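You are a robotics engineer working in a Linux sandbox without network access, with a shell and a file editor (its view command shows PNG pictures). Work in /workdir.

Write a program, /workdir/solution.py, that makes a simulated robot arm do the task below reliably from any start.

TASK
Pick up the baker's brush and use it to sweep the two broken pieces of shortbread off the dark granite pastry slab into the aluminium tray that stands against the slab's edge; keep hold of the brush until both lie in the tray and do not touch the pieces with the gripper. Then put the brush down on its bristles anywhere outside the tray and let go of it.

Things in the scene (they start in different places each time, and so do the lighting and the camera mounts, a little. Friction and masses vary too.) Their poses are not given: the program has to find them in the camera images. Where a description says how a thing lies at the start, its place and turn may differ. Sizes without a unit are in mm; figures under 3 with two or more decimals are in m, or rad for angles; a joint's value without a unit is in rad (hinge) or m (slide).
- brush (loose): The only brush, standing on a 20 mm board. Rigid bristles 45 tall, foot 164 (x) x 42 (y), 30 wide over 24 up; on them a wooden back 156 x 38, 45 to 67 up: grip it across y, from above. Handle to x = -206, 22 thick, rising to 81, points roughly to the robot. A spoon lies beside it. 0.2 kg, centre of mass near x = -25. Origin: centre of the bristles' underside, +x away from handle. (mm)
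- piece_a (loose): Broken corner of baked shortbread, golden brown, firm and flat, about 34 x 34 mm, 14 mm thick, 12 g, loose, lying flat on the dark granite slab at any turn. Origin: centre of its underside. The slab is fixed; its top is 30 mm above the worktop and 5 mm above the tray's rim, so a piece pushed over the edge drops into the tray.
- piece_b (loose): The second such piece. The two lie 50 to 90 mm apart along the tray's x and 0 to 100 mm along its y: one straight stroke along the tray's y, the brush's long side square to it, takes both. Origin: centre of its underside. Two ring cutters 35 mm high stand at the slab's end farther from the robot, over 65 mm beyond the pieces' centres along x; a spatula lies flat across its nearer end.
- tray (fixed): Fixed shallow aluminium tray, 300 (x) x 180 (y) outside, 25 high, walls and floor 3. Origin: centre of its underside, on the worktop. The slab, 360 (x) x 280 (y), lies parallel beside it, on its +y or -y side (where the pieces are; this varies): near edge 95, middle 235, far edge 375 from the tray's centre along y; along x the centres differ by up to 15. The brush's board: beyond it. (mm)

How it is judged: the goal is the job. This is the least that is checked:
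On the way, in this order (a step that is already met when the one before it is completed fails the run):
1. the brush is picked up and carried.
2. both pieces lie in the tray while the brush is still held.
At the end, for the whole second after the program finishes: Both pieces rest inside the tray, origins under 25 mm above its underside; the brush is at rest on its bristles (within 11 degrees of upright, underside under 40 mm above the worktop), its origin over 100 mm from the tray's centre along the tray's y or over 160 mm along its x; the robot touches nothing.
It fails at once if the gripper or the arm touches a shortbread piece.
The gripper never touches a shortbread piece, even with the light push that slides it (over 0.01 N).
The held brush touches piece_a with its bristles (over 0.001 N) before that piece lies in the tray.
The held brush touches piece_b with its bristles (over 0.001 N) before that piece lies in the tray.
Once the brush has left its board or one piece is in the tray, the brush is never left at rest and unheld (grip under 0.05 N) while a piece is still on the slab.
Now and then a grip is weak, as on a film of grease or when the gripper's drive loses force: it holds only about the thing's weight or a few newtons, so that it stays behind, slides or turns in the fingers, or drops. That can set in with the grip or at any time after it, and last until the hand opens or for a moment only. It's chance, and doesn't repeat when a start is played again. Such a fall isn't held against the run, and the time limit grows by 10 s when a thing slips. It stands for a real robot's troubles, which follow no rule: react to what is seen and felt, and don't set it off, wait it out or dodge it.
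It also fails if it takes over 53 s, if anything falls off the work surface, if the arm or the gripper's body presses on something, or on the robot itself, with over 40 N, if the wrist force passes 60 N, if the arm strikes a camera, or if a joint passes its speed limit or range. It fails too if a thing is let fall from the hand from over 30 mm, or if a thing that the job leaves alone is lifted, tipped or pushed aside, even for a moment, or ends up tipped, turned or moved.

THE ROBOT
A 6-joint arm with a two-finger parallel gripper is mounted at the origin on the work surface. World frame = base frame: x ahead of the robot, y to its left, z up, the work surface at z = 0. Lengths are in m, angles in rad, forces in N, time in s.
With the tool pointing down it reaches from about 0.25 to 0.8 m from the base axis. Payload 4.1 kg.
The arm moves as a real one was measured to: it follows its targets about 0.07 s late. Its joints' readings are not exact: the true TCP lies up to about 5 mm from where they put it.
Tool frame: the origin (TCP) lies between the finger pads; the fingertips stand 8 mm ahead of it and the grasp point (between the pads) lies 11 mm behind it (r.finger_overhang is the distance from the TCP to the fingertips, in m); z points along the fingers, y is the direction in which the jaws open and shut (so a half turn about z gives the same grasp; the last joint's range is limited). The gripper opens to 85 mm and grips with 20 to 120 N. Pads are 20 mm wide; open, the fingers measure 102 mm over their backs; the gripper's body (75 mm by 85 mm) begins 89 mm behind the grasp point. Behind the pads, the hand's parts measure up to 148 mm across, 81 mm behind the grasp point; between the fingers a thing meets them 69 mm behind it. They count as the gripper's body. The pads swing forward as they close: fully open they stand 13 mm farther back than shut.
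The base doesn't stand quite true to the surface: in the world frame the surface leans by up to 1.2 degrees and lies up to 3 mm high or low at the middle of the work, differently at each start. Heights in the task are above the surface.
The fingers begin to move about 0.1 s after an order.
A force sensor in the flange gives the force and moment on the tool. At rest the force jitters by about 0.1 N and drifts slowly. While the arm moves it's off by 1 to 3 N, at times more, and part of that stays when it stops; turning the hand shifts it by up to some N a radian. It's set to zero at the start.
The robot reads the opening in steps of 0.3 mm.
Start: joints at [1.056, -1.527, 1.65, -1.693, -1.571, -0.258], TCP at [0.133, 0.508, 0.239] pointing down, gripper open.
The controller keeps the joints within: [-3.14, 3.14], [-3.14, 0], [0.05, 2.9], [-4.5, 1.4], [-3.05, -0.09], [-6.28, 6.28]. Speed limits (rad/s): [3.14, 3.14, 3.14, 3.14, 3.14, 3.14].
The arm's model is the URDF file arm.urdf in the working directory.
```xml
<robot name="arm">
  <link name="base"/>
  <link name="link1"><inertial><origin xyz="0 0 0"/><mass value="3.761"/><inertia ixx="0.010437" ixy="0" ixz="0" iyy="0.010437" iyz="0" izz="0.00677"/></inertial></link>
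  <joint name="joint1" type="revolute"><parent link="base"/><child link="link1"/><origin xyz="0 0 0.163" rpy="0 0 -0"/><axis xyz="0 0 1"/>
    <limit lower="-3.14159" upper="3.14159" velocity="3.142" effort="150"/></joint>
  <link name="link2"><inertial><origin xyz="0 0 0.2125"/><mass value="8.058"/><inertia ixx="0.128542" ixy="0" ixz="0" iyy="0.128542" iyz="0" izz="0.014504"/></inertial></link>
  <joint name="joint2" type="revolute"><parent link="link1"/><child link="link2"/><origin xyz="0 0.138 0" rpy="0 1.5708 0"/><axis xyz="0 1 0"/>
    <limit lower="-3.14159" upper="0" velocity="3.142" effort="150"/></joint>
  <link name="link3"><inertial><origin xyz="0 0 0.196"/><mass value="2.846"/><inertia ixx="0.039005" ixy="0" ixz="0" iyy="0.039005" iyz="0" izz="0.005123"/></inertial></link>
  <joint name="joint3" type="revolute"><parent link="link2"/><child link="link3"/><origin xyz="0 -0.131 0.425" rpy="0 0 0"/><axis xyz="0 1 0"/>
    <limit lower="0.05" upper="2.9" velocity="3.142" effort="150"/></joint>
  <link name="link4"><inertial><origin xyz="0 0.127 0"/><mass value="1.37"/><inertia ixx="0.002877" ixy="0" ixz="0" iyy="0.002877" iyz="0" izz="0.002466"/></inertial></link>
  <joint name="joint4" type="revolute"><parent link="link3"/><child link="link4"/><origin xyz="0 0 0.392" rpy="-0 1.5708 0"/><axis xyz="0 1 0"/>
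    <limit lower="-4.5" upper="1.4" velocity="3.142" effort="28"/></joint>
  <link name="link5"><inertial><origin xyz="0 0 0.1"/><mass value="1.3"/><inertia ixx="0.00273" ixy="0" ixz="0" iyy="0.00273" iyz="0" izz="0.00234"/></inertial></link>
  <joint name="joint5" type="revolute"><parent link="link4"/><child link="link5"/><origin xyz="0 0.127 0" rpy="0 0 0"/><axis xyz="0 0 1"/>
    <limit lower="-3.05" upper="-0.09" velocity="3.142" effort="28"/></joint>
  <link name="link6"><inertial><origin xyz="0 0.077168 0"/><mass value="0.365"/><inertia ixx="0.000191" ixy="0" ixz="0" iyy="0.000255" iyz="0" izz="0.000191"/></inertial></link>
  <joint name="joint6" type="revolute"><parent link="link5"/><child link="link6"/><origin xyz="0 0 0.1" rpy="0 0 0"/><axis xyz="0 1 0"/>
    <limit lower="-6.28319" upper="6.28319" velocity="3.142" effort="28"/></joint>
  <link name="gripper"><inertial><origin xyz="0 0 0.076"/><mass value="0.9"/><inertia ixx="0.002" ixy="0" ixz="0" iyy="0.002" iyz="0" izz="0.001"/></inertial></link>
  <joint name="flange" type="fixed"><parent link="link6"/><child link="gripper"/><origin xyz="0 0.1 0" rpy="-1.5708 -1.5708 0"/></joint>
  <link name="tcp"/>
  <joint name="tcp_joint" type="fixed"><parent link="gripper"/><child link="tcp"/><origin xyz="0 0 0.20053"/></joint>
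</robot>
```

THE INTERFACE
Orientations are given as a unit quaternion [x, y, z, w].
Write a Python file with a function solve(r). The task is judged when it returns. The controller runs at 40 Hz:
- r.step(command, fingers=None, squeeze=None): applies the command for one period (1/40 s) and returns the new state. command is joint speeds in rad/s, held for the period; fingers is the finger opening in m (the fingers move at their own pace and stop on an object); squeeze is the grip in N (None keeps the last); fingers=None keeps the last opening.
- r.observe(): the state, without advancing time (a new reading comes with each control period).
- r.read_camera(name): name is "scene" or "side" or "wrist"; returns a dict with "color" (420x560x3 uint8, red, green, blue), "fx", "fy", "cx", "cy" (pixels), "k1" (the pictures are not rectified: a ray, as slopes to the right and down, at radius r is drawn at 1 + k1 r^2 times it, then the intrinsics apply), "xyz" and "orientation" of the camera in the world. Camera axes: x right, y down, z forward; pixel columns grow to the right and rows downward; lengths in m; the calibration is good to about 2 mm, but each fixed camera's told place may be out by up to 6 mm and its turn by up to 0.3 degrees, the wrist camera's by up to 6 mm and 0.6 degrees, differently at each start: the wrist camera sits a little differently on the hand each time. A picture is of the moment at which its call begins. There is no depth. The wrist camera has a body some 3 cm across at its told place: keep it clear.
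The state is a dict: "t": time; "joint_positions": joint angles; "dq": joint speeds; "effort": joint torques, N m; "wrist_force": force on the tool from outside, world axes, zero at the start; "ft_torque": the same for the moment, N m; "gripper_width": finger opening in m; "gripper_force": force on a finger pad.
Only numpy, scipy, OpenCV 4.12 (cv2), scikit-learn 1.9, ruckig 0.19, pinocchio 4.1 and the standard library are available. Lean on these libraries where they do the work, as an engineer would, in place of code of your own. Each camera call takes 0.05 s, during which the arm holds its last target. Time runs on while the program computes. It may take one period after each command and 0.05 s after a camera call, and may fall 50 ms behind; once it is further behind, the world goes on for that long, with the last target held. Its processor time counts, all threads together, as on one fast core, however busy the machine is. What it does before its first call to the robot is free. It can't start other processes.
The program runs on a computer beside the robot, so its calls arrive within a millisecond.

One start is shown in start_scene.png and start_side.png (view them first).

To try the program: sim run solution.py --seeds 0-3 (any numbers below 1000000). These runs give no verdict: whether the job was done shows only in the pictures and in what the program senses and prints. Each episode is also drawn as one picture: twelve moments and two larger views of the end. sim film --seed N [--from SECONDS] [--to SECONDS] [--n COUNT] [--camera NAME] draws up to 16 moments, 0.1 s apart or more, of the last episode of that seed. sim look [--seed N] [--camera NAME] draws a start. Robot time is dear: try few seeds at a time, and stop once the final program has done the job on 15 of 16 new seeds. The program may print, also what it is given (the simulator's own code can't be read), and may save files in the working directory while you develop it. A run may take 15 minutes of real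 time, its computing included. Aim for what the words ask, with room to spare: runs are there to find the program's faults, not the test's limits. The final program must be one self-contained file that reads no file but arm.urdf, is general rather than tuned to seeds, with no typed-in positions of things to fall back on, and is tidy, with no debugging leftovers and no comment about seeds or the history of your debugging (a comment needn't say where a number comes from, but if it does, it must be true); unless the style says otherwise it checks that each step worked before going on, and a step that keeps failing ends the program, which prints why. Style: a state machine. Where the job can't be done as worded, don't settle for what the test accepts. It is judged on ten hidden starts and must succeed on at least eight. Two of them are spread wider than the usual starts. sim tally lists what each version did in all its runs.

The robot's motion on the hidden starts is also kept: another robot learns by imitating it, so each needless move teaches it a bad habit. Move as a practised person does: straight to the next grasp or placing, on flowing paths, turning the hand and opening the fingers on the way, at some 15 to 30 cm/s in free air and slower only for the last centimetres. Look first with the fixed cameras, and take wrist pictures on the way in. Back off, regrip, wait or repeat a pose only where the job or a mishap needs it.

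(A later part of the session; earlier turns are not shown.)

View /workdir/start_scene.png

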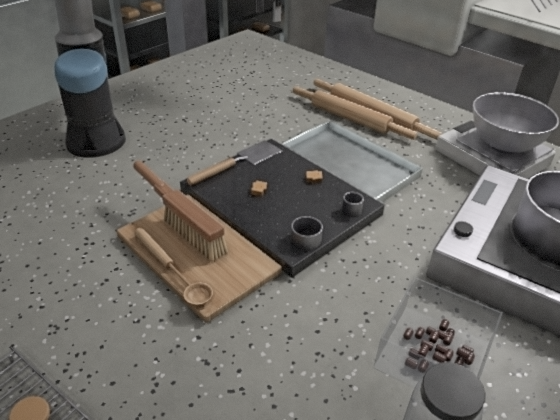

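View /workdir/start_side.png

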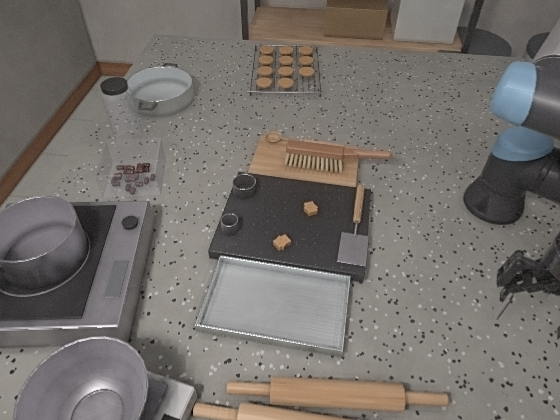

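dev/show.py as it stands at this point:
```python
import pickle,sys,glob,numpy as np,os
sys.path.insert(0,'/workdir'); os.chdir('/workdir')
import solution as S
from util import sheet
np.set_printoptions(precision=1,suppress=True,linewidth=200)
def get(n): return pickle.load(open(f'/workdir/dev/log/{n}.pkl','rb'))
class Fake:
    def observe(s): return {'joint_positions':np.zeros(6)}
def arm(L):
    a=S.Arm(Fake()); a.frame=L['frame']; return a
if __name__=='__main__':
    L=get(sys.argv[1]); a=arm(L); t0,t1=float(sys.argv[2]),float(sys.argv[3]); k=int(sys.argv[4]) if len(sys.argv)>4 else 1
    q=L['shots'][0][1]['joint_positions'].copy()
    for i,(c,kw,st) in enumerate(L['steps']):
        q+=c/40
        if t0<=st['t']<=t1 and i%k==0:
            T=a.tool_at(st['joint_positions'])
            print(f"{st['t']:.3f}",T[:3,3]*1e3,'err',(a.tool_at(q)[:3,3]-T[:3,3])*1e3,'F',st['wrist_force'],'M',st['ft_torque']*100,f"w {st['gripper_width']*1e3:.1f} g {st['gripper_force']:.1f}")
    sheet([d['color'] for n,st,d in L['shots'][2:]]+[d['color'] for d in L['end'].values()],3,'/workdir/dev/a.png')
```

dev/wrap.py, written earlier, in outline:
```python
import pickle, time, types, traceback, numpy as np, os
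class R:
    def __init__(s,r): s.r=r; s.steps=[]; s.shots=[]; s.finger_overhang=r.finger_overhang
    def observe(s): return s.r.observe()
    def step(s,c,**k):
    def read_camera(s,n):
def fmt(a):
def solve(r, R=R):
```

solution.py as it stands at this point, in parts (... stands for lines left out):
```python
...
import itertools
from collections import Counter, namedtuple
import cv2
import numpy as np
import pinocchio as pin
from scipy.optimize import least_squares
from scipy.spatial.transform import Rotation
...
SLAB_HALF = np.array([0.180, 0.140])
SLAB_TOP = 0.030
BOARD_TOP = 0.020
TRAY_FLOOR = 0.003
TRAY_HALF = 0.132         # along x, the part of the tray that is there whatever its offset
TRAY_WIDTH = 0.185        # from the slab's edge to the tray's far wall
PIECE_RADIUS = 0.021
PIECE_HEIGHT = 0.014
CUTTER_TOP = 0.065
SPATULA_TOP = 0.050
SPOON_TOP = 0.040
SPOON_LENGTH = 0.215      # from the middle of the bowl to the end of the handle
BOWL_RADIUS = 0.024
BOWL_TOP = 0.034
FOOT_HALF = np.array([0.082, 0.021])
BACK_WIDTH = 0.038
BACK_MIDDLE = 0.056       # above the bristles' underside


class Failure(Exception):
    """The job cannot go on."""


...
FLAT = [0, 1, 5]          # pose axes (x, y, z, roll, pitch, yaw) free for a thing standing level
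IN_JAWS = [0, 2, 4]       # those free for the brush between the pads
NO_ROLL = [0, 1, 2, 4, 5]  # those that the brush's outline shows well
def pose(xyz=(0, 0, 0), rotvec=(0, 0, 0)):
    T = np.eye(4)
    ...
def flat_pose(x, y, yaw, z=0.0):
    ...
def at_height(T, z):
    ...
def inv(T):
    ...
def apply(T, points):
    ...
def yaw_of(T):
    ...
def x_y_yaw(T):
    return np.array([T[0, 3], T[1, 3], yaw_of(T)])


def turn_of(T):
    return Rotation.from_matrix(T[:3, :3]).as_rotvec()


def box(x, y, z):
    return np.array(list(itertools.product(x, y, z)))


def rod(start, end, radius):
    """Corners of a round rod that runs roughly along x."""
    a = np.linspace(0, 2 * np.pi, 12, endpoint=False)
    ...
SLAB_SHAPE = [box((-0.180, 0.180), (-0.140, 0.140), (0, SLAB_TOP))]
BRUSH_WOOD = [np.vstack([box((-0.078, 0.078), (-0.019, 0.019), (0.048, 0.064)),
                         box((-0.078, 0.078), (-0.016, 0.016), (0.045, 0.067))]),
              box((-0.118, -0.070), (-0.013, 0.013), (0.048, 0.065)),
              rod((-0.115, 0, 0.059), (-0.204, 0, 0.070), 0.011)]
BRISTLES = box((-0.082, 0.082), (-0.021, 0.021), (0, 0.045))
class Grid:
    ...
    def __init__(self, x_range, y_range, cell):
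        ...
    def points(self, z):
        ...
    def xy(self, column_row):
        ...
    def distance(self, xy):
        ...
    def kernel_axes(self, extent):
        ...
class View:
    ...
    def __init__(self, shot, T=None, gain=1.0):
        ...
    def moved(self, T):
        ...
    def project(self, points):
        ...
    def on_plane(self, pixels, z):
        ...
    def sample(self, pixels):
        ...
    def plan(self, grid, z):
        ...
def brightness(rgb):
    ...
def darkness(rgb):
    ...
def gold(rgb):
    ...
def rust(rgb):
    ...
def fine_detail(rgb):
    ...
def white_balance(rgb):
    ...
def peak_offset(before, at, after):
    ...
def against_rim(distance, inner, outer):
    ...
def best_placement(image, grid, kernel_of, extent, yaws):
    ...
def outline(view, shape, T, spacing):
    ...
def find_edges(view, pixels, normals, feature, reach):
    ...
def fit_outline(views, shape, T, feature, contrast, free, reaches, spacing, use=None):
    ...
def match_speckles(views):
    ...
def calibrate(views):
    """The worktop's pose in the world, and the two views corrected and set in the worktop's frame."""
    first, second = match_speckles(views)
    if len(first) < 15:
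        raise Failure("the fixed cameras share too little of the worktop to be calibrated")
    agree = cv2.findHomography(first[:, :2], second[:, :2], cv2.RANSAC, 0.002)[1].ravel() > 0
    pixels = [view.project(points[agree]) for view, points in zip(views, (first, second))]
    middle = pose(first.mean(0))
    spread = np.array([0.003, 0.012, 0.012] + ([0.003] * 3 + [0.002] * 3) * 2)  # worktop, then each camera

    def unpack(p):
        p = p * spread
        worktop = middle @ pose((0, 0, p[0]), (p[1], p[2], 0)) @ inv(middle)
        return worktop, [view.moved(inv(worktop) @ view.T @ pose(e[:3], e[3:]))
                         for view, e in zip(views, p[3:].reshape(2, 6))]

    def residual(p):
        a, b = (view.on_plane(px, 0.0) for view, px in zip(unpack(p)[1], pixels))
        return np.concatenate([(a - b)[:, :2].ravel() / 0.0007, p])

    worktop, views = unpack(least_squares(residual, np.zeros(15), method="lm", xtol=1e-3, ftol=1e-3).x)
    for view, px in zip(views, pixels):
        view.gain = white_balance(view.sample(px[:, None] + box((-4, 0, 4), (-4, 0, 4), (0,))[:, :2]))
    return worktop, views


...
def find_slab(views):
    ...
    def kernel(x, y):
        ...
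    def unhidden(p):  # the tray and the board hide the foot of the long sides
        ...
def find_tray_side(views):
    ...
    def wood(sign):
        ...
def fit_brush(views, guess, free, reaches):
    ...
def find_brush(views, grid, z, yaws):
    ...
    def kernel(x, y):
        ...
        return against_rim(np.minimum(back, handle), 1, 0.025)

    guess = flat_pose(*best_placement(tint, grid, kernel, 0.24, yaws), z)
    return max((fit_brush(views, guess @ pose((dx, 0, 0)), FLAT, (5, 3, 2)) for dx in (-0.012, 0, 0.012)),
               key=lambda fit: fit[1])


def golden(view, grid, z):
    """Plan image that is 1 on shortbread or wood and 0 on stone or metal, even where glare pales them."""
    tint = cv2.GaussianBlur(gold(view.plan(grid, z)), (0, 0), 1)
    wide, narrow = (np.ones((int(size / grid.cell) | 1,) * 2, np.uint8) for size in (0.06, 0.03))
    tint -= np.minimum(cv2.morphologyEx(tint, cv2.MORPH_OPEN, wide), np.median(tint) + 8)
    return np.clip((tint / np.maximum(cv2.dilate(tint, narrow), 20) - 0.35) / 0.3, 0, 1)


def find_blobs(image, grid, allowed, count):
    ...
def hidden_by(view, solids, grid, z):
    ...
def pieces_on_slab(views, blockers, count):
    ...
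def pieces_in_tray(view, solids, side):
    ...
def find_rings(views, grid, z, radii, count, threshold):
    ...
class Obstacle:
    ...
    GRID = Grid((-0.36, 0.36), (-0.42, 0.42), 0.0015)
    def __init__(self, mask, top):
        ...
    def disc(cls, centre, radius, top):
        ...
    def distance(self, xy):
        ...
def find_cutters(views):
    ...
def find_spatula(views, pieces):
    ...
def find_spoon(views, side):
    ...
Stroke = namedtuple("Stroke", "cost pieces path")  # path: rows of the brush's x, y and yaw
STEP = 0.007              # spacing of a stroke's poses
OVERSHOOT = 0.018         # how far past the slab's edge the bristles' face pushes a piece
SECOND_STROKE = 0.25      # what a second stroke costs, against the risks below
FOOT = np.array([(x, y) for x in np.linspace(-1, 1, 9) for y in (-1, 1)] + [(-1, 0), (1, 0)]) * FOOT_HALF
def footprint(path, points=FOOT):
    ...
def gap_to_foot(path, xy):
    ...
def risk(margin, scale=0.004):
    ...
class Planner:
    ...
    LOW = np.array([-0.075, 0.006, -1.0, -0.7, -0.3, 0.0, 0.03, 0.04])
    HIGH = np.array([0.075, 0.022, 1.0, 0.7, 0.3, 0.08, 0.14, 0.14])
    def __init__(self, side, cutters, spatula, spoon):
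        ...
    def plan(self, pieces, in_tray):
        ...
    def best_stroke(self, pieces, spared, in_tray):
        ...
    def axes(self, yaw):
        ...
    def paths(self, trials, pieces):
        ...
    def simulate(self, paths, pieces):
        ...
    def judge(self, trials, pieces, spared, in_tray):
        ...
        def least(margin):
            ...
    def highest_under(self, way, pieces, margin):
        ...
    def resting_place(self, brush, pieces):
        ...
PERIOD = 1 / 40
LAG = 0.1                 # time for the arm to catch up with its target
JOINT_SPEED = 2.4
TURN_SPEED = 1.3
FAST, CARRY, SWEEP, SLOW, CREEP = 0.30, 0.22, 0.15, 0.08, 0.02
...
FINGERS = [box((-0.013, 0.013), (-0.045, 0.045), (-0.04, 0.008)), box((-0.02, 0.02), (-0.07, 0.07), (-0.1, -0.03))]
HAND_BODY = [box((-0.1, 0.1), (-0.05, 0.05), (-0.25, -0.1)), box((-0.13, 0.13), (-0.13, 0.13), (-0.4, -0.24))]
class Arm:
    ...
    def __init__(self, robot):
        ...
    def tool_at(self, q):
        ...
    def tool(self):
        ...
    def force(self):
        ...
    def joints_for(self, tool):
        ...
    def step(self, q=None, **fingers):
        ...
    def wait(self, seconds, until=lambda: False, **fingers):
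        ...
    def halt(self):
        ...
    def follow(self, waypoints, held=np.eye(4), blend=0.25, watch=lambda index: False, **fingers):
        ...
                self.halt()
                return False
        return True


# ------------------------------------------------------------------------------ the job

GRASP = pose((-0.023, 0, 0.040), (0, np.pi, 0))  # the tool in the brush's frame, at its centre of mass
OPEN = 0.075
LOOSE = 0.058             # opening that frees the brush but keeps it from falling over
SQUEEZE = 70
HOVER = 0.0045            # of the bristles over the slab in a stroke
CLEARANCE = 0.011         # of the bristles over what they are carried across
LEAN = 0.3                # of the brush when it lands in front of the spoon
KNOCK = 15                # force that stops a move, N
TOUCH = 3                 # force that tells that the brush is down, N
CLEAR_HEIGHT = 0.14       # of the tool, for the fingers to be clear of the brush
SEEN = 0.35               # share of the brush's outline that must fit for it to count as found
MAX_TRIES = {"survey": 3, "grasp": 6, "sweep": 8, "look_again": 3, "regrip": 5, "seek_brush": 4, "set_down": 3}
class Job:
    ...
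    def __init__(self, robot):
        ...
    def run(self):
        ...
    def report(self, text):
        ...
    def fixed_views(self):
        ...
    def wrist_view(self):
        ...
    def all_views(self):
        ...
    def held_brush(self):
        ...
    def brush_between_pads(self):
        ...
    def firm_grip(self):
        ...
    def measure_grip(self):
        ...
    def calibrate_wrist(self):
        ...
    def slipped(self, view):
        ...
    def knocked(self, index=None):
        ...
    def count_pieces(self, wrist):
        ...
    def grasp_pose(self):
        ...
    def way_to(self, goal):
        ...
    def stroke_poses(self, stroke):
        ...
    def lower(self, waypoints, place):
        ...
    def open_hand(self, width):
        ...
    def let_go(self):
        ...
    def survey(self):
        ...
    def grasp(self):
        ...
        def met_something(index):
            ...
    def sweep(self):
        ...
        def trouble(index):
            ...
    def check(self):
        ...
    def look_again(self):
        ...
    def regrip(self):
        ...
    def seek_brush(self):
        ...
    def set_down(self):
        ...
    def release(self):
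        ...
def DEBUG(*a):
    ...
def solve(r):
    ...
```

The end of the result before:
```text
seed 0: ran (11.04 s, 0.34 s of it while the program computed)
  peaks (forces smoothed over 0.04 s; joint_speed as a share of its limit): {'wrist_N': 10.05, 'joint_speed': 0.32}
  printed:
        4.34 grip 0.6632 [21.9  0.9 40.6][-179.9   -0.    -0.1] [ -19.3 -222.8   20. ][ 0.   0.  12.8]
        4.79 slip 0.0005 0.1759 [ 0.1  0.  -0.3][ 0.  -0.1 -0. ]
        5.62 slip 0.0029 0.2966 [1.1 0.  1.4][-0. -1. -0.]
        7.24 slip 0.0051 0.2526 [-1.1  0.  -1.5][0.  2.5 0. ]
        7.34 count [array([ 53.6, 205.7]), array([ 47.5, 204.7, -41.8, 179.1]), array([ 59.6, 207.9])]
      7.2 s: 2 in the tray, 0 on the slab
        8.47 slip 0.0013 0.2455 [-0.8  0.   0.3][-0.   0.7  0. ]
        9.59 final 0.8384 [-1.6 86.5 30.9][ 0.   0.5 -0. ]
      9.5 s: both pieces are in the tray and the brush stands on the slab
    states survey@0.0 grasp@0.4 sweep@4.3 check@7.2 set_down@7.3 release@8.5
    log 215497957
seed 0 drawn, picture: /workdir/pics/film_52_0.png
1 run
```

```bash
cd /workdir/dev; python show.py 215497957 4.1 9.6 2
```

View /workdir/dev/a.png

```text
4.117 [ -41.3 -226.5   60. ] err [-0. -0.  0.] F [ 4.3 -4.8 -0.1] M [-20.4 -17.1  -4.9] w 46.7 g 0.0
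4.167 [ -41.3 -226.5   60. ] err [-0. -0.  0.] F [ 3.5 -4.9  1.3] M [ 1.3 -6.9 -4. ] w 39.2 g 0.9
4.367 [ -40.9 -226.8   60.5] err [-0.4  0.3 -0.5] F [ 4.4 -4.7  8.1] M [-16.8  -6.1   0.3] w 35.2 g 70.0
4.417 [ -40.9 -226.8   60.6] err [-0.4  0.3 -0.2] F [ 5.5 -5.3  5.1] M [-40.3 -39.7  -2. ] w 35.2 g 69.8
4.467 [ -41.1 -226.6   60.7] err [-0.2  0.1  1.1] F [ 4.6 -4.5 -2.6] M [-23.8 -17.5  -4.5] w 35.2 g 69.8
4.517 [ -41.5 -226.4   61.5] err [ 0.2 -0.1  2.9] F [ 4.2 -4.6 -3.4] M [-19.1 -14.8  -5.2] w 35.2 g 69.8
4.567 [ -41.5 -226.4   63.6] err [ 0.4 -0.2  4.4] F [ 4.7 -4.5 -3.6] M [-19.9 -16.6  -5.6] w 35.2 g 69.8
4.617 [ -41.4 -226.5   66.9] err [ 0.4 -0.2  5. ] F [ 3.9 -4.9 -3. ] M [-20.3 -15.1  -4.9] w 35.2 g 69.8
4.667 [ -41.3 -226.5   70.8] err [0.3 0.3 5. ] F [ 4.2 -5.3 -3.3] M [-22.  -14.3  -5.8] w 35.2 g 69.8
4.717 [ -41.  -226.    74.7] err [0.5 2.4 4.2] F [ 3.9 -5.9 -2.1] M [-34.4 -12.   -4. ] w 35.2 g 69.9
4.817 [ -40.2 -221.8   79.6] err [0.4 4.1 1.1] F [ 4.3 -5.5 -2.2] M [-30.5 -15.9  -3.9] w 35.2 g 69.9
4.867 [ -39.9 -218.2   80.4] err [1.2 9.7 1. ] F [ 3.6 -8.  -2.4] M [-62.3  -1.   -3.4] w 35.2 g 69.9
4.917 [ -39.  -210.4   81.1] err [ 1.5 12.9  0.4] F [ 4.6 -6.3 -1.8] M [-44.1 -10.9  -4.4] w 35.2 g 69.9
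4.967 [ -37.8 -200.1   81.4] err [ 1.6 13.8  0.2] F [ 4.6 -5.7 -1.6] M [-29.  -13.9  -4.8] w 35.2 g 69.9
5.017 [ -36.5 -189.    81.4] err [ 1.7 13.9  0.1] F [ 5.  -5.9 -2.7] M [-22.1 -15.3  -5.3] w 35.2 g 69.9
5.067 [ -35.2 -177.7   81.4] err [ 1.7 13.9  0.1] F [ 4.5 -6.  -4. ] M [-21.6 -16.6  -4.8] w 35.2 g 69.9
5.117 [ -33.8 -166.4   81.4] err [ 1.7 13.8  0.1] F [ 3.3 -5.3 -3. ] M [-21.8 -16.6  -5.2] w 35.2 g 69.9
5.167 [ -32.5 -155.2   81.4] err [ 1.7 13.8  0.1] F [ 3.5 -7.4 -3.6] M [-22.8 -16.7  -4.6] w 35.2 g 69.9
5.217 [ -31.2 -143.9   81.4] err [ 1.7 13.8  0.1] F [ 5.6 -6.5 -2.1] M [-21.9 -18.1  -5. ] w 35.2 g 69.9
5.267 [ -29.8 -132.7   81.4] err [ 1.7 13.8  0.1] F [ 5.2 -6.8 -2.5] M [-22.3 -17.8  -4.6] w 35.2 g 69.9
5.317 [ -28.5 -121.5   81.4] err [ 1.7 13.8  0.1] F [ 4.6 -5.8 -4. ] M [-23.1 -15.9  -5.7] w 35.2 g 69.9
5.367 [ -27.1 -110.3   81.4] err [ 1.8 13.8  0.2] F [ 3.9 -5.6 -2.1] M [-22.4 -15.4  -5.6] w 35.2 g 69.9
5.417 [-25.8 -99.   81.4] err [ 1.8 13.8  0.2] F [ 3.6 -5.1 -3.9] M [-23.8 -15.4  -4.8] w 35.2 g 69.9
5.467 [-24.4 -87.8  81.4] err [ 1.8 13.7  0.1] F [ 3.5 -5.8 -2.3] M [-21.  -16.3  -5.5] w 35.2 g 69.9
5.517 [-23.1 -76.7  81.4] err [ 1.6 12.8 -0.2] F [ 3.5 -6.6 -0.8] M [-16.9 -18.8  -6.2] w 35.2 g 69.9
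5.567 [-21.8 -66.5  81. ] err [ 1.3 10.1 -1.2] F [ 4.2 -5.6 -1.2] M [ -4.4 -22.9  -6.7] w 35.2 g 69.9
5.667 [-20.7 -55.9  79.5] err [ 0.6  4.5 -1.7] F [ 5.  -7.  -1.2] M [-39.9 -14.5  -6.9] w 35.2 g 69.9
5.717 [-20.2 -52.2  78.1] err [ 0.3  5.3 -2. ] F [ 5.1 -7.2 -1.7] M [-30.4 -21.3  -6.6] w 35.2 g 69.9
5.767 [-20.1 -47.7  76.5] err [ 0.2  6.7 -1.2] F [ 4.5 -7.1 -2.6] M [-33.7 -15.4  -5.3] w 35.2 g 69.9
5.817 [-20.2 -42.2  75.3] err [ 0.2  8.4 -0.3] F [ 4.3 -7.3 -2.6] M [-35.3 -14.   -6. ] w 35.2 g 69.9
5.867 [-20.2 -35.4  74.9] err [0.2 9.1 0.2] F [ 4.6 -7.3 -2.3] M [-29.1 -16.2  -6. ] w 35.2 g 69.9
5.917 [-20.1 -28.1  74.8] err [0.2 9.3 0.2] F [ 4.9 -6.9 -2. ] M [-27.2 -18.1  -6.4] w 35.2 g 69.9
5.967 [-20.1 -20.6  74.9] err [0.1 9.3 0.2] F [ 5.3 -6.1 -1.1] M [-24.1 -15.7  -6.9] w 35.2 g 69.9
6.017 [-20.1 -13.1  74.9] err [0.1 9.3 0.2] F [ 4.  -5.7 -2. ] M [-23.8 -15.8  -7.1] w 35.2 g 69.9
6.067 [-20.1  -5.6  74.9] err [0.1 9.2 0.2] F [ 4.5 -5.3 -2. ] M [-24.7 -17.3  -6.6] w 35.2 g 69.9
6.117 [-20.1   1.9  74.9] err [0.1 9.3 0.2] F [ 4.1 -5.9 -2.5] M [-25.9 -16.1  -6.2] w 35.2 g 69.9
6.167 [-20.1   9.4  74.9] err [0.1 9.2 0.2] F [ 3.9 -6.5 -1.7] M [-26.6 -17.8  -6.8] w 35.2 g 69.9
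6.217 [-20.1  16.9  74.9] err [0.1 9.3 0.2] F [ 4.1 -7.8 -2. ] M [-27.1 -16.9  -5.8] w 35.2 g 69.9
6.267 [-20.1  24.4  74.9] err [0.1 9.3 0.2] F [ 3.2 -6.7 -2.6] M [-25.7 -16.   -5.8] w 35.2 g 69.9
6.317 [-20.1  31.9  74.9] err [0.1 9.3 0.2] F [ 3.3 -6.8 -1.6] M [-24.7 -16.4  -6.6] w 35.2 g 69.9
6.367 [-20.1  39.4  74.9] err [0.1 9.3 0.2] F [ 4.  -6.6 -2.7] M [-25.5 -17.3  -6.8] w 35.2 g 69.9
6.417 [-20.1  46.9  74.9] err [0.1 9.3 0.2] F [ 2.9 -5.8 -3.2] M [-25.6 -13.6  -5.5] w 35.2 g 69.9
6.467 [-20.1  54.4  74.9] err [0.1 9.3 0.2] F [ 3.4 -6.6 -2.4] M [-25.9 -14.7  -6.8] w 35.2 g 69.9
6.517 [-20.1  61.9  74.9] err [0.1 9.3 0.2] F [ 3.2 -6.9 -3.2] M [-25.7 -17.2  -7.5] w 35.2 g 69.9
6.567 [-20.1  69.4  74.9] err [0.1 9.3 0.2] F [ 3.3 -7.  -2.8] M [-24.8 -14.9  -7.2] w 35.2 g 69.9
6.617 [-20.1  76.9  74.9] err [0.1 9.3 0.2] F [ 4.  -5.6 -2.4] M [-23.9 -15.8  -6.2] w 35.2 g 69.9
6.667 [-20.1  84.4  74.9] err [0.1 9.3 0.2] F [ 5.3 -6.2 -2.6] M [-24.6 -16.2  -6.2] w 35.2 g 69.9
6.717 [-20.1  91.9  74.9] err [0.1 9.3 0.2] F [ 4.7 -6.7 -1.8] M [-25.1 -15.4  -6.8] w 35.2 g 69.9
6.767 [-20.1  99.4  74.9] err [0.1 9.3 0.2] F [ 4.3 -6.7 -3. ] M [-26.4 -15.9  -5.3] w 35.2 g 69.9
6.817 [-20.1 106.9  74.9] err [0.1 9.3 0.2] F [ 4.6 -6.6 -2.8] M [-25.3 -16.2  -5.4] w 35.2 g 69.9
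6.867 [-20.1 114.4  74.9] err [0.1 9.2 0.2] F [ 4.2 -5.7 -1.3] M [-22.  -15.4  -6.2] w 35.2 g 69.9
6.917 [-20.1 121.7  74.9] err [0.1 8.3 0.2] F [ 3.3 -5.6 -1.8] M [-18.6 -17.4   0.9] w 35.2 g 69.9
6.967 [-20.1 128.3  74.9] err [0.1 6.2 0.2] F [ 4.4 -5.2 -2.4] M [ -7.9 -20.4  -8.1] w 35.2 g 70.0
7.017 [-20.1 133.3  74.9] err [0.2 3.4 0.2] F [ 4.5 -4.9 -2.3] M [ -2.8 -20.7  -6.4] w 35.2 g 70.0
7.067 [-20.1 136.   74.9] err [0.2 1.1 0.1] F [ 4.2 -4.9 -2.2] M [ -5.5 -19.5  -7.1] w 35.2 g 70.0
7.117 [-20.1 137.1  74.9] err [0.2 0.1 0.2] F [ 4.2 -5.1 -2.1] M [-14.1 -18.3  -5.8] w 35.2 g 70.0
7.167 [-20.2 137.3  74.8] err [ 0.2 -0.1  0.2] F [ 4.2 -5.5 -2. ] M [-20.5 -16.6  -5.7] w 35.2 g 70.0
7.367 [-20.1 137.2  74.9] err [ 0.2 -0.   0.2] F [ 4.3 -5.7 -2.4] M [-22.3 -17.   -6.1] w 35.2 g 70.0
7.417 [-20.1 137.1  74.9] err [ 0.1 -0.3  0.2] F [ 4.2 -5.7 -2.5] M [-20.9 -17.7  -7.3] w 35.2 g 70.0
7.467 [-20.1 136.7  74.9] err [ 0.  -1.3  0.2] F [ 4.7 -5.4 -2.5] M [-15.8 -20.5  -6.5] w 35.2 g 70.0
7.517 [-20.2 135.6  74.8] err [ 0.  -2.8  0.2] F [ 4.9 -4.9 -2.4] M [-10.1 -20.4  -7. ] w 35.2 g 70.0
7.567 [-20.3 133.3  74.8] err [-0.1 -4.1  0.1] F [ 4.9 -4.8 -2.7] M [-11.8 -20.5  -6.2] w 35.2 g 70.0
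7.617 [-20.5 130.   74.7] err [-0.2 -4.8  0.1] F [ 4.7 -5.3 -2.7] M [-16.5 -18.9  -6.7] w 35.2 g 70.0
7.667 [-20.8 126.1  74.6] err [-0.1 -4.9  0.1] F [ 4.  -5.2 -3.1] M [-18.5 -15.5  -6. ] w 35.2 g 70.0
7.717 [-21.  122.1  74.6] err [-0.1 -4.9  0.1] F [ 4.5 -5.2 -2.7] M [-21.3 -14.4  -6.5] w 35.2 g 70.0
7.767 [-21.2 118.1  74.5] err [-0.1 -4.9  0.1] F [ 4.3 -5.2 -2.3] M [-20.6 -14.5  -7.2] w 35.2 g 70.0
7.817 [-21.5 114.1  74.4] err [-0.1 -4.9  0.1] F [ 4.7 -5.5 -2.4] M [-23.7 -12.8  -6.9] w 35.2 g 70.0
7.867 [-21.7 110.1  74.3] err [-0.1 -4.9  0.1] F [ 4.7 -5.4 -1.8] M [-20.5 -12.3  -6.9] w 35.2 g 70.0
7.917 [-21.9 106.1  74.3] err [-0.1 -4.9  0.1] F [ 4.3 -4.1 -1.8] M [-20.2 -11.6  -6.7] w 35.2 g 70.0
7.967 [-22.2 102.1  74.2] err [-0.1 -4.8  0.1] F [ 4.3 -5.8 -2. ] M [-23.   -9.8  -6.3] w 35.2 g 70.0
8.017 [-22.4  98.3  74.1] err [-0.1 -4.2  0.1] F [ 4.2 -6.3 -2.3] M [-24.7  -7.2  -7.5] w 35.2 g 70.0
8.067 [-22.6  94.9  74. ] err [ 0.  -2.9  0.1] F [ 3.8 -5.7 -2.2] M [-30.3  -4.9  -6.9] w 35.2 g 70.0
8.117 [-22.8  92.6  74. ] err [ 0.1 -1.4  0.2] F [ 3.9 -6.2 -2.1] M [-31.6  -4.4  -7.2] w 35.2 g 70.0
8.167 [-22.8  91.4  74. ] err [ 0.1 -0.4  0.1] F [ 3.9 -6.2 -2.2] M [-28.7  -5.1  -7.2] w 35.2 g 70.0
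8.217 [-22.8  90.9  74. ] err [0.2 0.  0.1] F [ 4.1 -5.9 -1.9] M [-22.9  -5.6  -7. ] w 35.2 g 70.0
8.267 [-22.8  90.9  73.9] err [ 0.1  0.1 -0.3] F [ 4.2 -5.6 -1.9] M [-21.7  -6.6  -7. ] w 35.2 g 70.0
8.317 [-22.8  90.9  73.6] err [ 0.1  0.  -0.9] F [ 4.2 -5.8 -1.5] M [-20.4  -7.9  -6.7] w 35.2 g 70.0
8.367 [-22.8  90.9  72.7] err [ 0.1  0.  -1.1] F [ 4.6 -6.5  0.2] M [-19.1  -8.8  -7.6] w 35.2 g 70.2
8.417 [-22.4  90.9  72.1] err [-0.2 -0.   0.3] F [ 5.7 -7.   8. ] M [-39.3 -18.4  -3.8] w 35.2 g 71.1
8.517 [-22.6  90.9  72.4] err [-0.   0.  -0.1] F [ 3.6 -6.   2.2] M [-19.3  33.1  -3.9] w 35.2 g 70.4
8.567 [-22.6  90.9  72.5] err [-0.  -0.  -0.1] F [ 4.2 -5.9  2.3] M [-19.9  22.7  -5. ] w 35.2 g 70.4
8.617 [-22.7  90.9  72.4] err [0. 0. 0.] F [ 4.3 -6.2  0.2] M [-21.8  -8.2  -6.8] w 41.1 g 0.0
8.667 [-22.7  90.9  72.4] err [ 0.  0. -0.] F [ 4.3 -6.   0.1] M [-21.4  -9.3  -7.7] w 48.7 g 0.0
8.717 [-22.6  90.9  72.4] err [-0. -0. -0.] F [ 4.4 -5.9  0.2] M [-21.3  -9.2  -6.7] w 56.3 g 0.0
8.767 [-22.7  90.9  72.4] err [ 0. -0. -0.] F [ 4.4 -5.9  0.1] M [-21.4  -9.5  -6.8] w 63.8 g 0.0
8.817 [-22.7  90.9  72.4] err [ 0.  -0.   0.2] F [ 4.2 -5.7 -0.1] M [-22.   -9.4  -7. ] w 71.1 g 0.0
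8.867 [-22.7  90.9  72.6] err [0.1 0.  1.5] F [ 4.3 -5.8 -0.6] M [-20.9  -9.6  -7.4] w 75.0 g 0.0
8.917 [-22.8  90.9  73.8] err [0.2 0.  4.2] F [ 4.1 -6.  -0.6] M [-21.2  -9.7  -7.9] w 75.0 g 0.0
8.967 [-23.   90.9  77.2] err [0.3 0.1 7.9] F [ 3.9 -6.9 -0.8] M [-23.   -8.9  -6.8] w 75.0 g 0.0
9.017 [-23.   90.9  83.4] err [ 0.4  0.1 11.2] F [ 3.9 -6.  -1.3] M [-22.2  -6.9  -6.5] w 75.0 g 0.0
9.067 [-23.   90.9  92.2] err [ 0.3  0.1 13.2] F [ 3.6 -6.9 -0.5] M [-23.2  -8.8  -6.4] w 75.0 g 0.0
9.117 [-22.8  90.9 102.6] err [ 0.1  0.  13.6] F [ 3.6 -6.6  0.5] M [-21.8  -8.7  -6.8] w 75.0 g 0.0
9.167 [-22.6  90.9 113.5] err [-0.  -0.  12.5] F [ 4.7 -6.2 -0.1] M [-22.1  -9.1  -6.7] w 75.0 g 0.0
9.217 [-22.5  91.  123.5] err [-0.2 -0.   9.9] F [ 3.7 -7.  -0. ] M [-21.6  -7.9  -6.4] w 75.0 g 0.0
9.267 [-22.3  91.  131.6] err [-0.3 -0.1  6.2] F [ 5.1 -5.8  1.6] M [-20.7 -10.2  -6.8] w 75.0 g 0.0
9.317 [-22.3  91.  136.9] err [-0.4 -0.1  2.8] F [ 4.5 -5.7  1.1] M [-20.3 -10.3  -6.2] w 75.0 g 0.0
9.367 [-22.3  91.  139.4] err [-0.3 -0.1  0.6] F [ 4.8 -5.7  0.4] M [-21.8 -10.6  -6.9] w 75.0 g 0.0
9.417 [-22.4  91.  140.1] err [-0.2 -0.1 -0.1] F [ 4.3 -6.  -0.1] M [-22.7  -9.2  -7.5] w 75.0 g 0.0
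9.467 [-22.6  91.  140.2] err [-0.1 -0.  -0.2] F [ 4.3 -6.2 -0.3] M [-23.5  -8.3  -6.6] w 75.0 g 0.0
```

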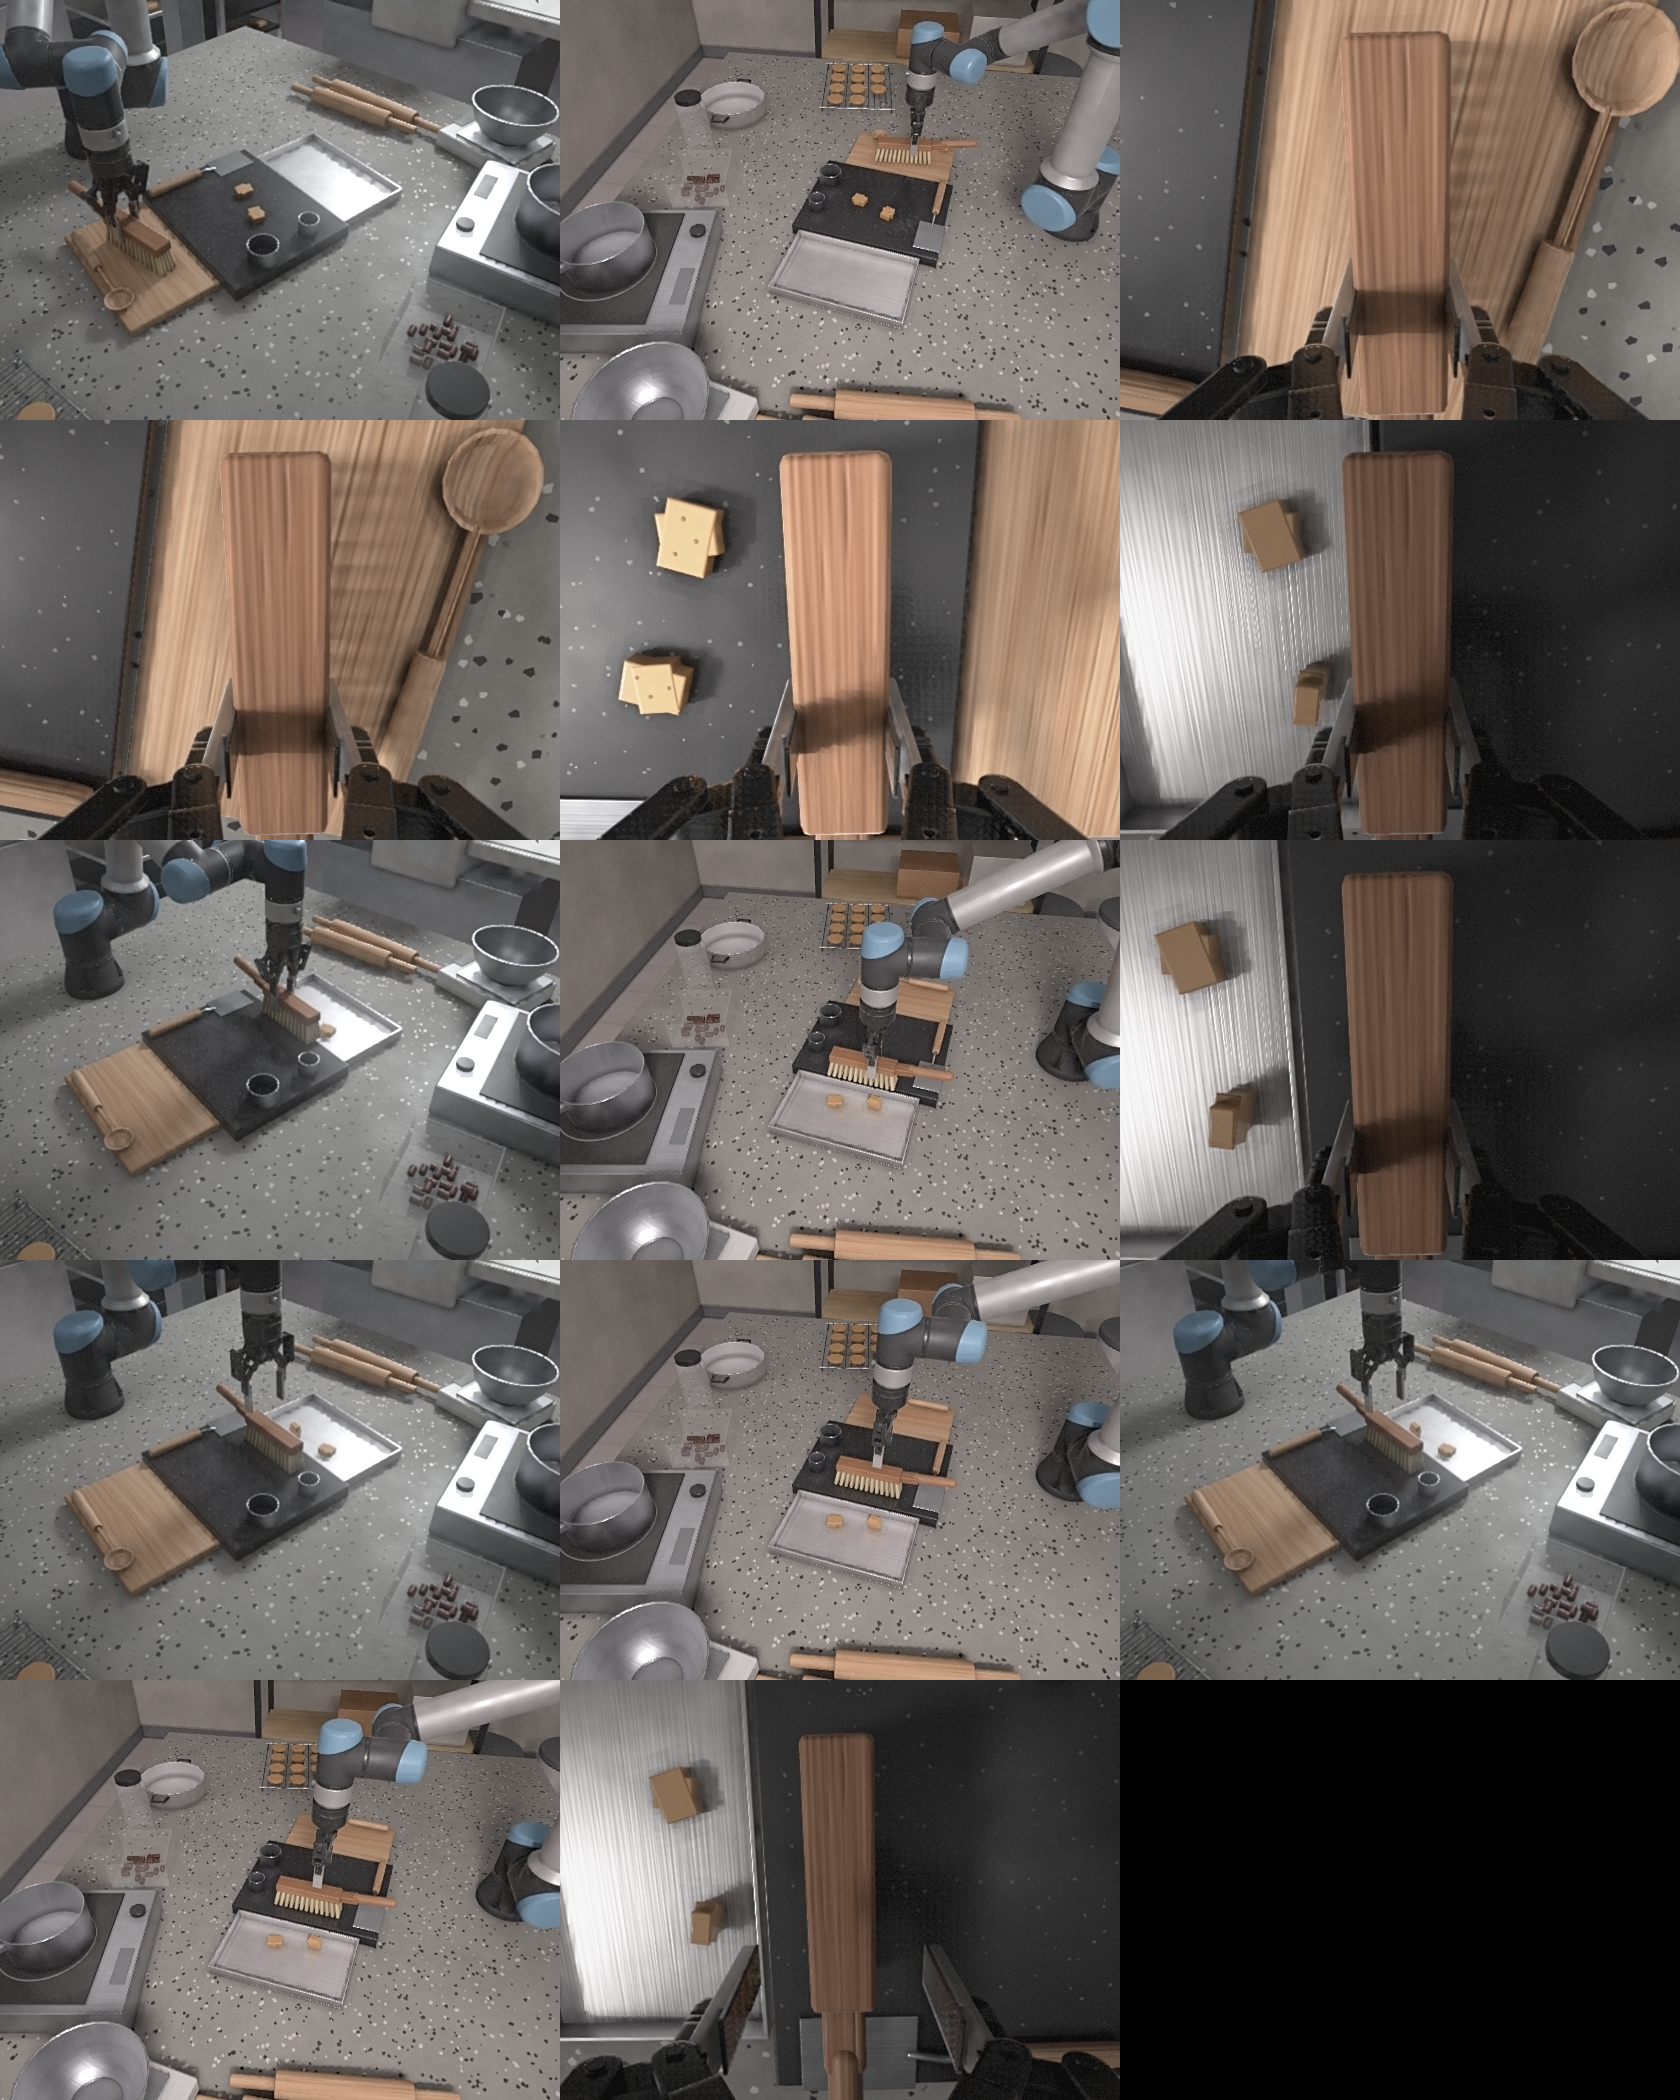

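```bash
cd /workdir/dev; python - <<'E'
s=open('part_a.py').read()
a=s.index('def golden')
s=s[:a]+'''class Grain:
    """Follows the held brush in wrist pictures by the wood grain on its back."""
    TOP = Grid((-0.066, 0.074), (-0.015, 0.015), 0.0005).points(0.067)[:, ::6]
    PIVOT = pose((CENTRE_OF_MASS, 0, BACK_MIDDLE))
    UNITS = np.array([0.0005, 0.003, 0.03, 0.005])  # of the moves tried: y, z, pitch, yaw

    def __init__(self, view, grip):
        self.pattern = self.read(view, grip)

    def read(self, view, grip):
        b = cv2.blur(brightness(view.sample(view.project(apply(grip, self.TOP)))), (3, 1))
        b = cv2.GaussianBlur(b, (1, 5), 1) - cv2.GaussianBlur(b, (1, 21), 4)
        return (b / (np.linalg.norm(b, axis=0) + 1e-3)).ravel() / np.sqrt(b.shape[1])

    def shifted(self, grip, move):
        y, z, pitch, yaw = move * self.UNITS
        return grip @ self.PIVOT @ pose((0, y, z), (0, pitch, yaw)) @ inv(self.PIVOT)

    def refine(self, view, grip):
        def residual(move):
            return np.append(self.read(view, self.shifted(grip, move - 1)) - self.pattern, 0.01 * (move - 1))

        move = least_squares(residual, np.ones(4), diff_step=0.2, xtol=0.02, max_nfev=6).x - 1
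        grip = self.shifted(grip, move)
        return grip, self.read(view, grip) @ self.pattern

    def locate(self, view, guess):
        """The brush's pose in the tool frame, or None if the grain is not found near the guess."""
        grip, match = self.refine(view, guess)
        if match < 0.7:
            tries = [self.shifted(guess, move) for move in box((0,), np.arange(-12, 8), np.arange(-10, 11), (0,))]
            tries.sort(key=lambda T: -self.read(view, T) @ self.pattern)
            grip, match = max((self.refine(view, T) for T in tries[:4]), key=lambda fit: fit[1])
        DEBUG("grain", match, inv(guess) @ grip)
        return grip if match > 0.5 else None


'''+s[a:]
s=s.replace('''def box(x, y, z):
    return np.array(list(itertools.product(x, y, z)))''','''def box(*axes):
    """All combinations of the values on each axis."""
    return np.array(list(itertools.product(*axes)))''')
s=s.replace("box((-4, 0, 4), (-4, 0, 4), (0,))[:, :2]","box((-4, 0, 4), (-4, 0, 4))")
s=s.replace("BACK_MIDDLE = 0.056 ","CENTRE_OF_MASS = -0.024   # along the brush\nBACK_MIDDLE = 0.056 ")
open('part_a.py','w').write(s)
s=open('part_b.py').read()
s=s.replace("pose((-0.023, 0, 0.040), (0, np.pi, 0))  # the tool in the brush's frame, at its centre of mass","pose((CENTRE_OF_MASS, 0, 0.040), (0, np.pi, 0))  # the tool in the brush's frame")
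open('part_b.py','w').write(s)
E
cat part_a.py part_b.py > ../solution.py
cat > t7.py <<'E'
from show import *
import time
from wrap import fmt
L=get(sys.argv[1]); a=arm(L); e=[e for e in L['ev'] if e[1]=='sweep'][0]; grip,mount=e[2],e[4]
ws=[S.View(d,*mount) for n,st,d in L['shots'] if n=='wrist']
S.DEBUG=lambda *a: print(*map(fmt,a),end=' ')
G=S.Grain(ws[0],grip)
for v in ws:
    t=time.process_time(); G.locate(v,grip); print(round(time.process_time()-t,3))
for m in ((0,1,0,0),(0,2,0,0),(0,0,1,0),(0,0,3,0),(0,5,-4,0),(0,10,2,0),(1,1,0,1)):
    t=time.process_time(); g=G.locate(ws[3],G.shifted(grip,np.array(m))); print(m,fmt(S.inv(grip)@g),round(time.process_time()-t,3))
g=G.locate(S.View(L['end']['wrist'],*mount),grip@S.pose((0,0,-0.055))); print(g is None or fmt(S.inv(grip)@g))
g=G.locate(S.View(L['end']['wrist'],*mount),grip); print(g is None or fmt(S.inv(grip)@g))
for r in ((24,10,4,3),(3,3,3)):
  for v in ws:
    T,sh=S.fit_brush([v],grip,[0],r); print(fmt(S.inv(grip)@T),sh)
E
OMP_NUM_THREADS=1 python t7.py 215497957
```

```text
grain 0.9937 [0. 0. 0.][ 0. -0. -0.] 0.005
grain 0.9882 [-0.2  0.   0.2][-0.   0.2 -0. ] 0.012
grain 0.9752 [ 0.1  0.  -0.1][-0.  -0.2 -0. ] 0.009
grain 0.9505 [-0.7 -0.2  0.3][-0.   0.7 -0.3] 0.008
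grain 0.9628 [-0.9 -0.2  0.2][-0.   0.9 -0.3] 0.008
grain 0.9140 [-2.  -0.2  0. ][-0.   2.  -0.3] (0, 1, 0, 0) [-2.  -0.2  3. ][-0.   2.  -0.3] 0.012
grain 0.8592 [-3.6 -0.2 -2.1][ 0.   3.6 -0.3] (0, 2, 0, 0) [-3.6 -0.2  3.9][ 0.   3.6 -0.3] 0.014
grain 0.9507 [ 0.4 -0.2  0.5][ 0.  -0.4 -0.3] (0, 0, 1, 0) [-1.3 -0.2 -0.2][-0.   1.3 -0.3] 0.012
grain 0.8949 [ 0.5 -0.2  2.5][-0.  -0.5 -0.3] (0, 0, 3, 0) [-4.4 -0.2  0.5][-0.   4.6 -0.3] 0.011
grain 0.9499 [ -8.   -0.2 -16.2][-0.   8.1 -0.3] (0, 5, -4, 0) [ 0.6 -0.2  1.2][-0.   1.2 -0.3] 0.162
grain 0.9470 [  4.9  -0.2 -28.9][ 0.  -5.4 -0.3] (0, 10, 2, 0) [-0.2 -0.2 -0.5][ 0.  -1.9 -0.3] 0.254
grain 0.8413 [-1.4 -0.9  0.6][-0.   1.4 -0.3] (1, 1, 0, 1) [-1.4 -0.3  3.6][-0.   1.4 -0. ] 0.02
grain 0.8767 [ -8.9   0.5 -10.6][-0.   8.8  0.2] [ -8.9   0.5 -65.6][-0.   8.8  0.2]
grain 0.6041 [-28.6   0.1 -44.1][ 0.1 26.6  0.7] [-28.6   0.1 -44.1][ 0.1 26.6  0.7]
[0. 0. 0.][ 0. -0. -0.] 0.17060367454068243
[-0.1  0.  -0. ][ 0. -0. -0.] 0.1889763779527559
[0.6 0.  0. ][ 0. -0. -0.] 0.2887139107611549
[ 0.6  0.  -0. ][ 0. -0. -0.] 0.23097112860892388
[ 0.4  0.  -0. ][ 0. -0. -0.] 0.2335958005249344
[ 0.  0. -0.][ 0. -0. -0.] 0.1679790026246719
[-0.1  0.   0. ][ 0. -0. -0.] 0.1837270341207349
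[ 0.6  0.  -0. ][ 0. -0. -0.] 0.2887139107611549
[0.6 0.  0. ][ 0. -0. -0.] 0.23097112860892388
[0.4 0.  0. ][ 0. -0. -0.] 0.2283464566929134
```

```bash
cd /workdir/dev; python - <<'E'
s=open('part_a.py').read()
a=s.index('    def refine(self, view, grip)'); b=s.index('    def locate(self')
s=s[:a]+'''    def refine(self, view, grip):
        """Gauss-Newton steps on the pattern's mismatch; returns the pose and the correlation there."""
        for _ in range(5):
            step = np.linalg.lstsq(self.slopes, self.read(view, grip) - self.pattern, rcond=None)[0]
            grip = self.shifted(grip, -np.clip(step, -2, 2))
        return grip, self.read(view, grip) @ self.pattern

'''+s[b:]
s=s.replace('''        self.pattern = self.read(view, grip)
''','''        self.pattern = self.read(view, grip)
        self.slopes = np.column_stack([self.read(view, self.shifted(grip, move / 2))
                                       - self.read(view, self.shifted(grip, -move / 2)) for move in np.eye(4)])
''')
s=s.replace("UNITS = np.array([0.0005, 0.003, 0.03, 0.005])","UNITS = np.array([0.0005, 0.005, 0.07, 0.007])")
s=s.replace("box((0,), np.arange(-12, 8), np.arange(-10, 11), (0,))","box((0,), range(-8, 5), range(-5, 6), (0,))").replace("tries[:4]","tries[:3]")
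open('part_a.py','w').write(s)
E
cat part_a.py part_b.py > ../solution.py;OMP_NUM_THREADS=1 python t7.py 215497957 | head -14
```

```text
grain 0.9937 [0. 0. 0.][ 0. -0. -0.] 0.005
grain 0.9883 [ 0.2  0.  -0.1][-0.  -0.2 -0. ] 0.004
grain 0.9754 [ 0.3  0.  -0.2][ 0.  -0.4  0. ] 0.004
grain 0.9559 [ 0.2 -0.2 -0.2][-0.  -0.2 -0.4] 0.004
grain 0.9670 [-0.6 -0.2 -0.2][ 0.   0.7 -0.3] 0.004
grain 0.9570 [ 0.2 -0.2 -5.2][ 0.  -0.2 -0.4] (0, 1, 0, 0) [ 0.2 -0.2 -0.2][ 0.  -0.2 -0.4] 0.004
grain 0.9589 [  0.4  -0.2 -10.3][ 0.  -0.3 -0.4] (0, 2, 0, 0) [ 0.4 -0.2 -0.3][ 0.  -0.3 -0.4] 0.004
grain 0.9554 [ 4.1 -0.2  1.6][-0.  -4.3 -0.4] (0, 0, 1, 0) [ 0.3 -0.2 -0.2][-0.  -0.3 -0.4] 0.004
grain 0.9550 [11.3 -0.2  6.1][  0.  -12.4  -0.4] (0, 0, 3, 0) [ 0.1 -0.2 -0.1][-0.  -0.3 -0.4] 0.004
grain 0.9317 [-18.   -0.3 -29.2][-0.1 16.  -0.4] (0, 5, -4, 0) [ 5.3 -0.3  0.8][-0.  -0.  -0.4] 0.068
grain 0.8646 [  9.5  -0.1 -49. ][-0.  -9.7 -0.3] (0, 10, 2, 0) [-5.5 -0.1 -2.6][-0.  -1.7 -0.3] 0.066
grain 0.9050 [ 5.3 -0.8 -5. ][ 0.  -5.1 -0.6] (1, 1, 0, 1) [ 5.3 -0.1 -0. ][ 0.1 -5.1 -0.2] 0.004
grain 0.9142 [ -3.6   0.6 -14.8][-0.   3.6  0.2] [ -3.6   0.6 -69.8][-0.   3.6  0.2]
grain 0.7093 [-19.8   0.2 -58.4][ 0.1 15.9  0.8] [-19.8   0.2 -58.4][ 0.1 15.9  0.8]
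```

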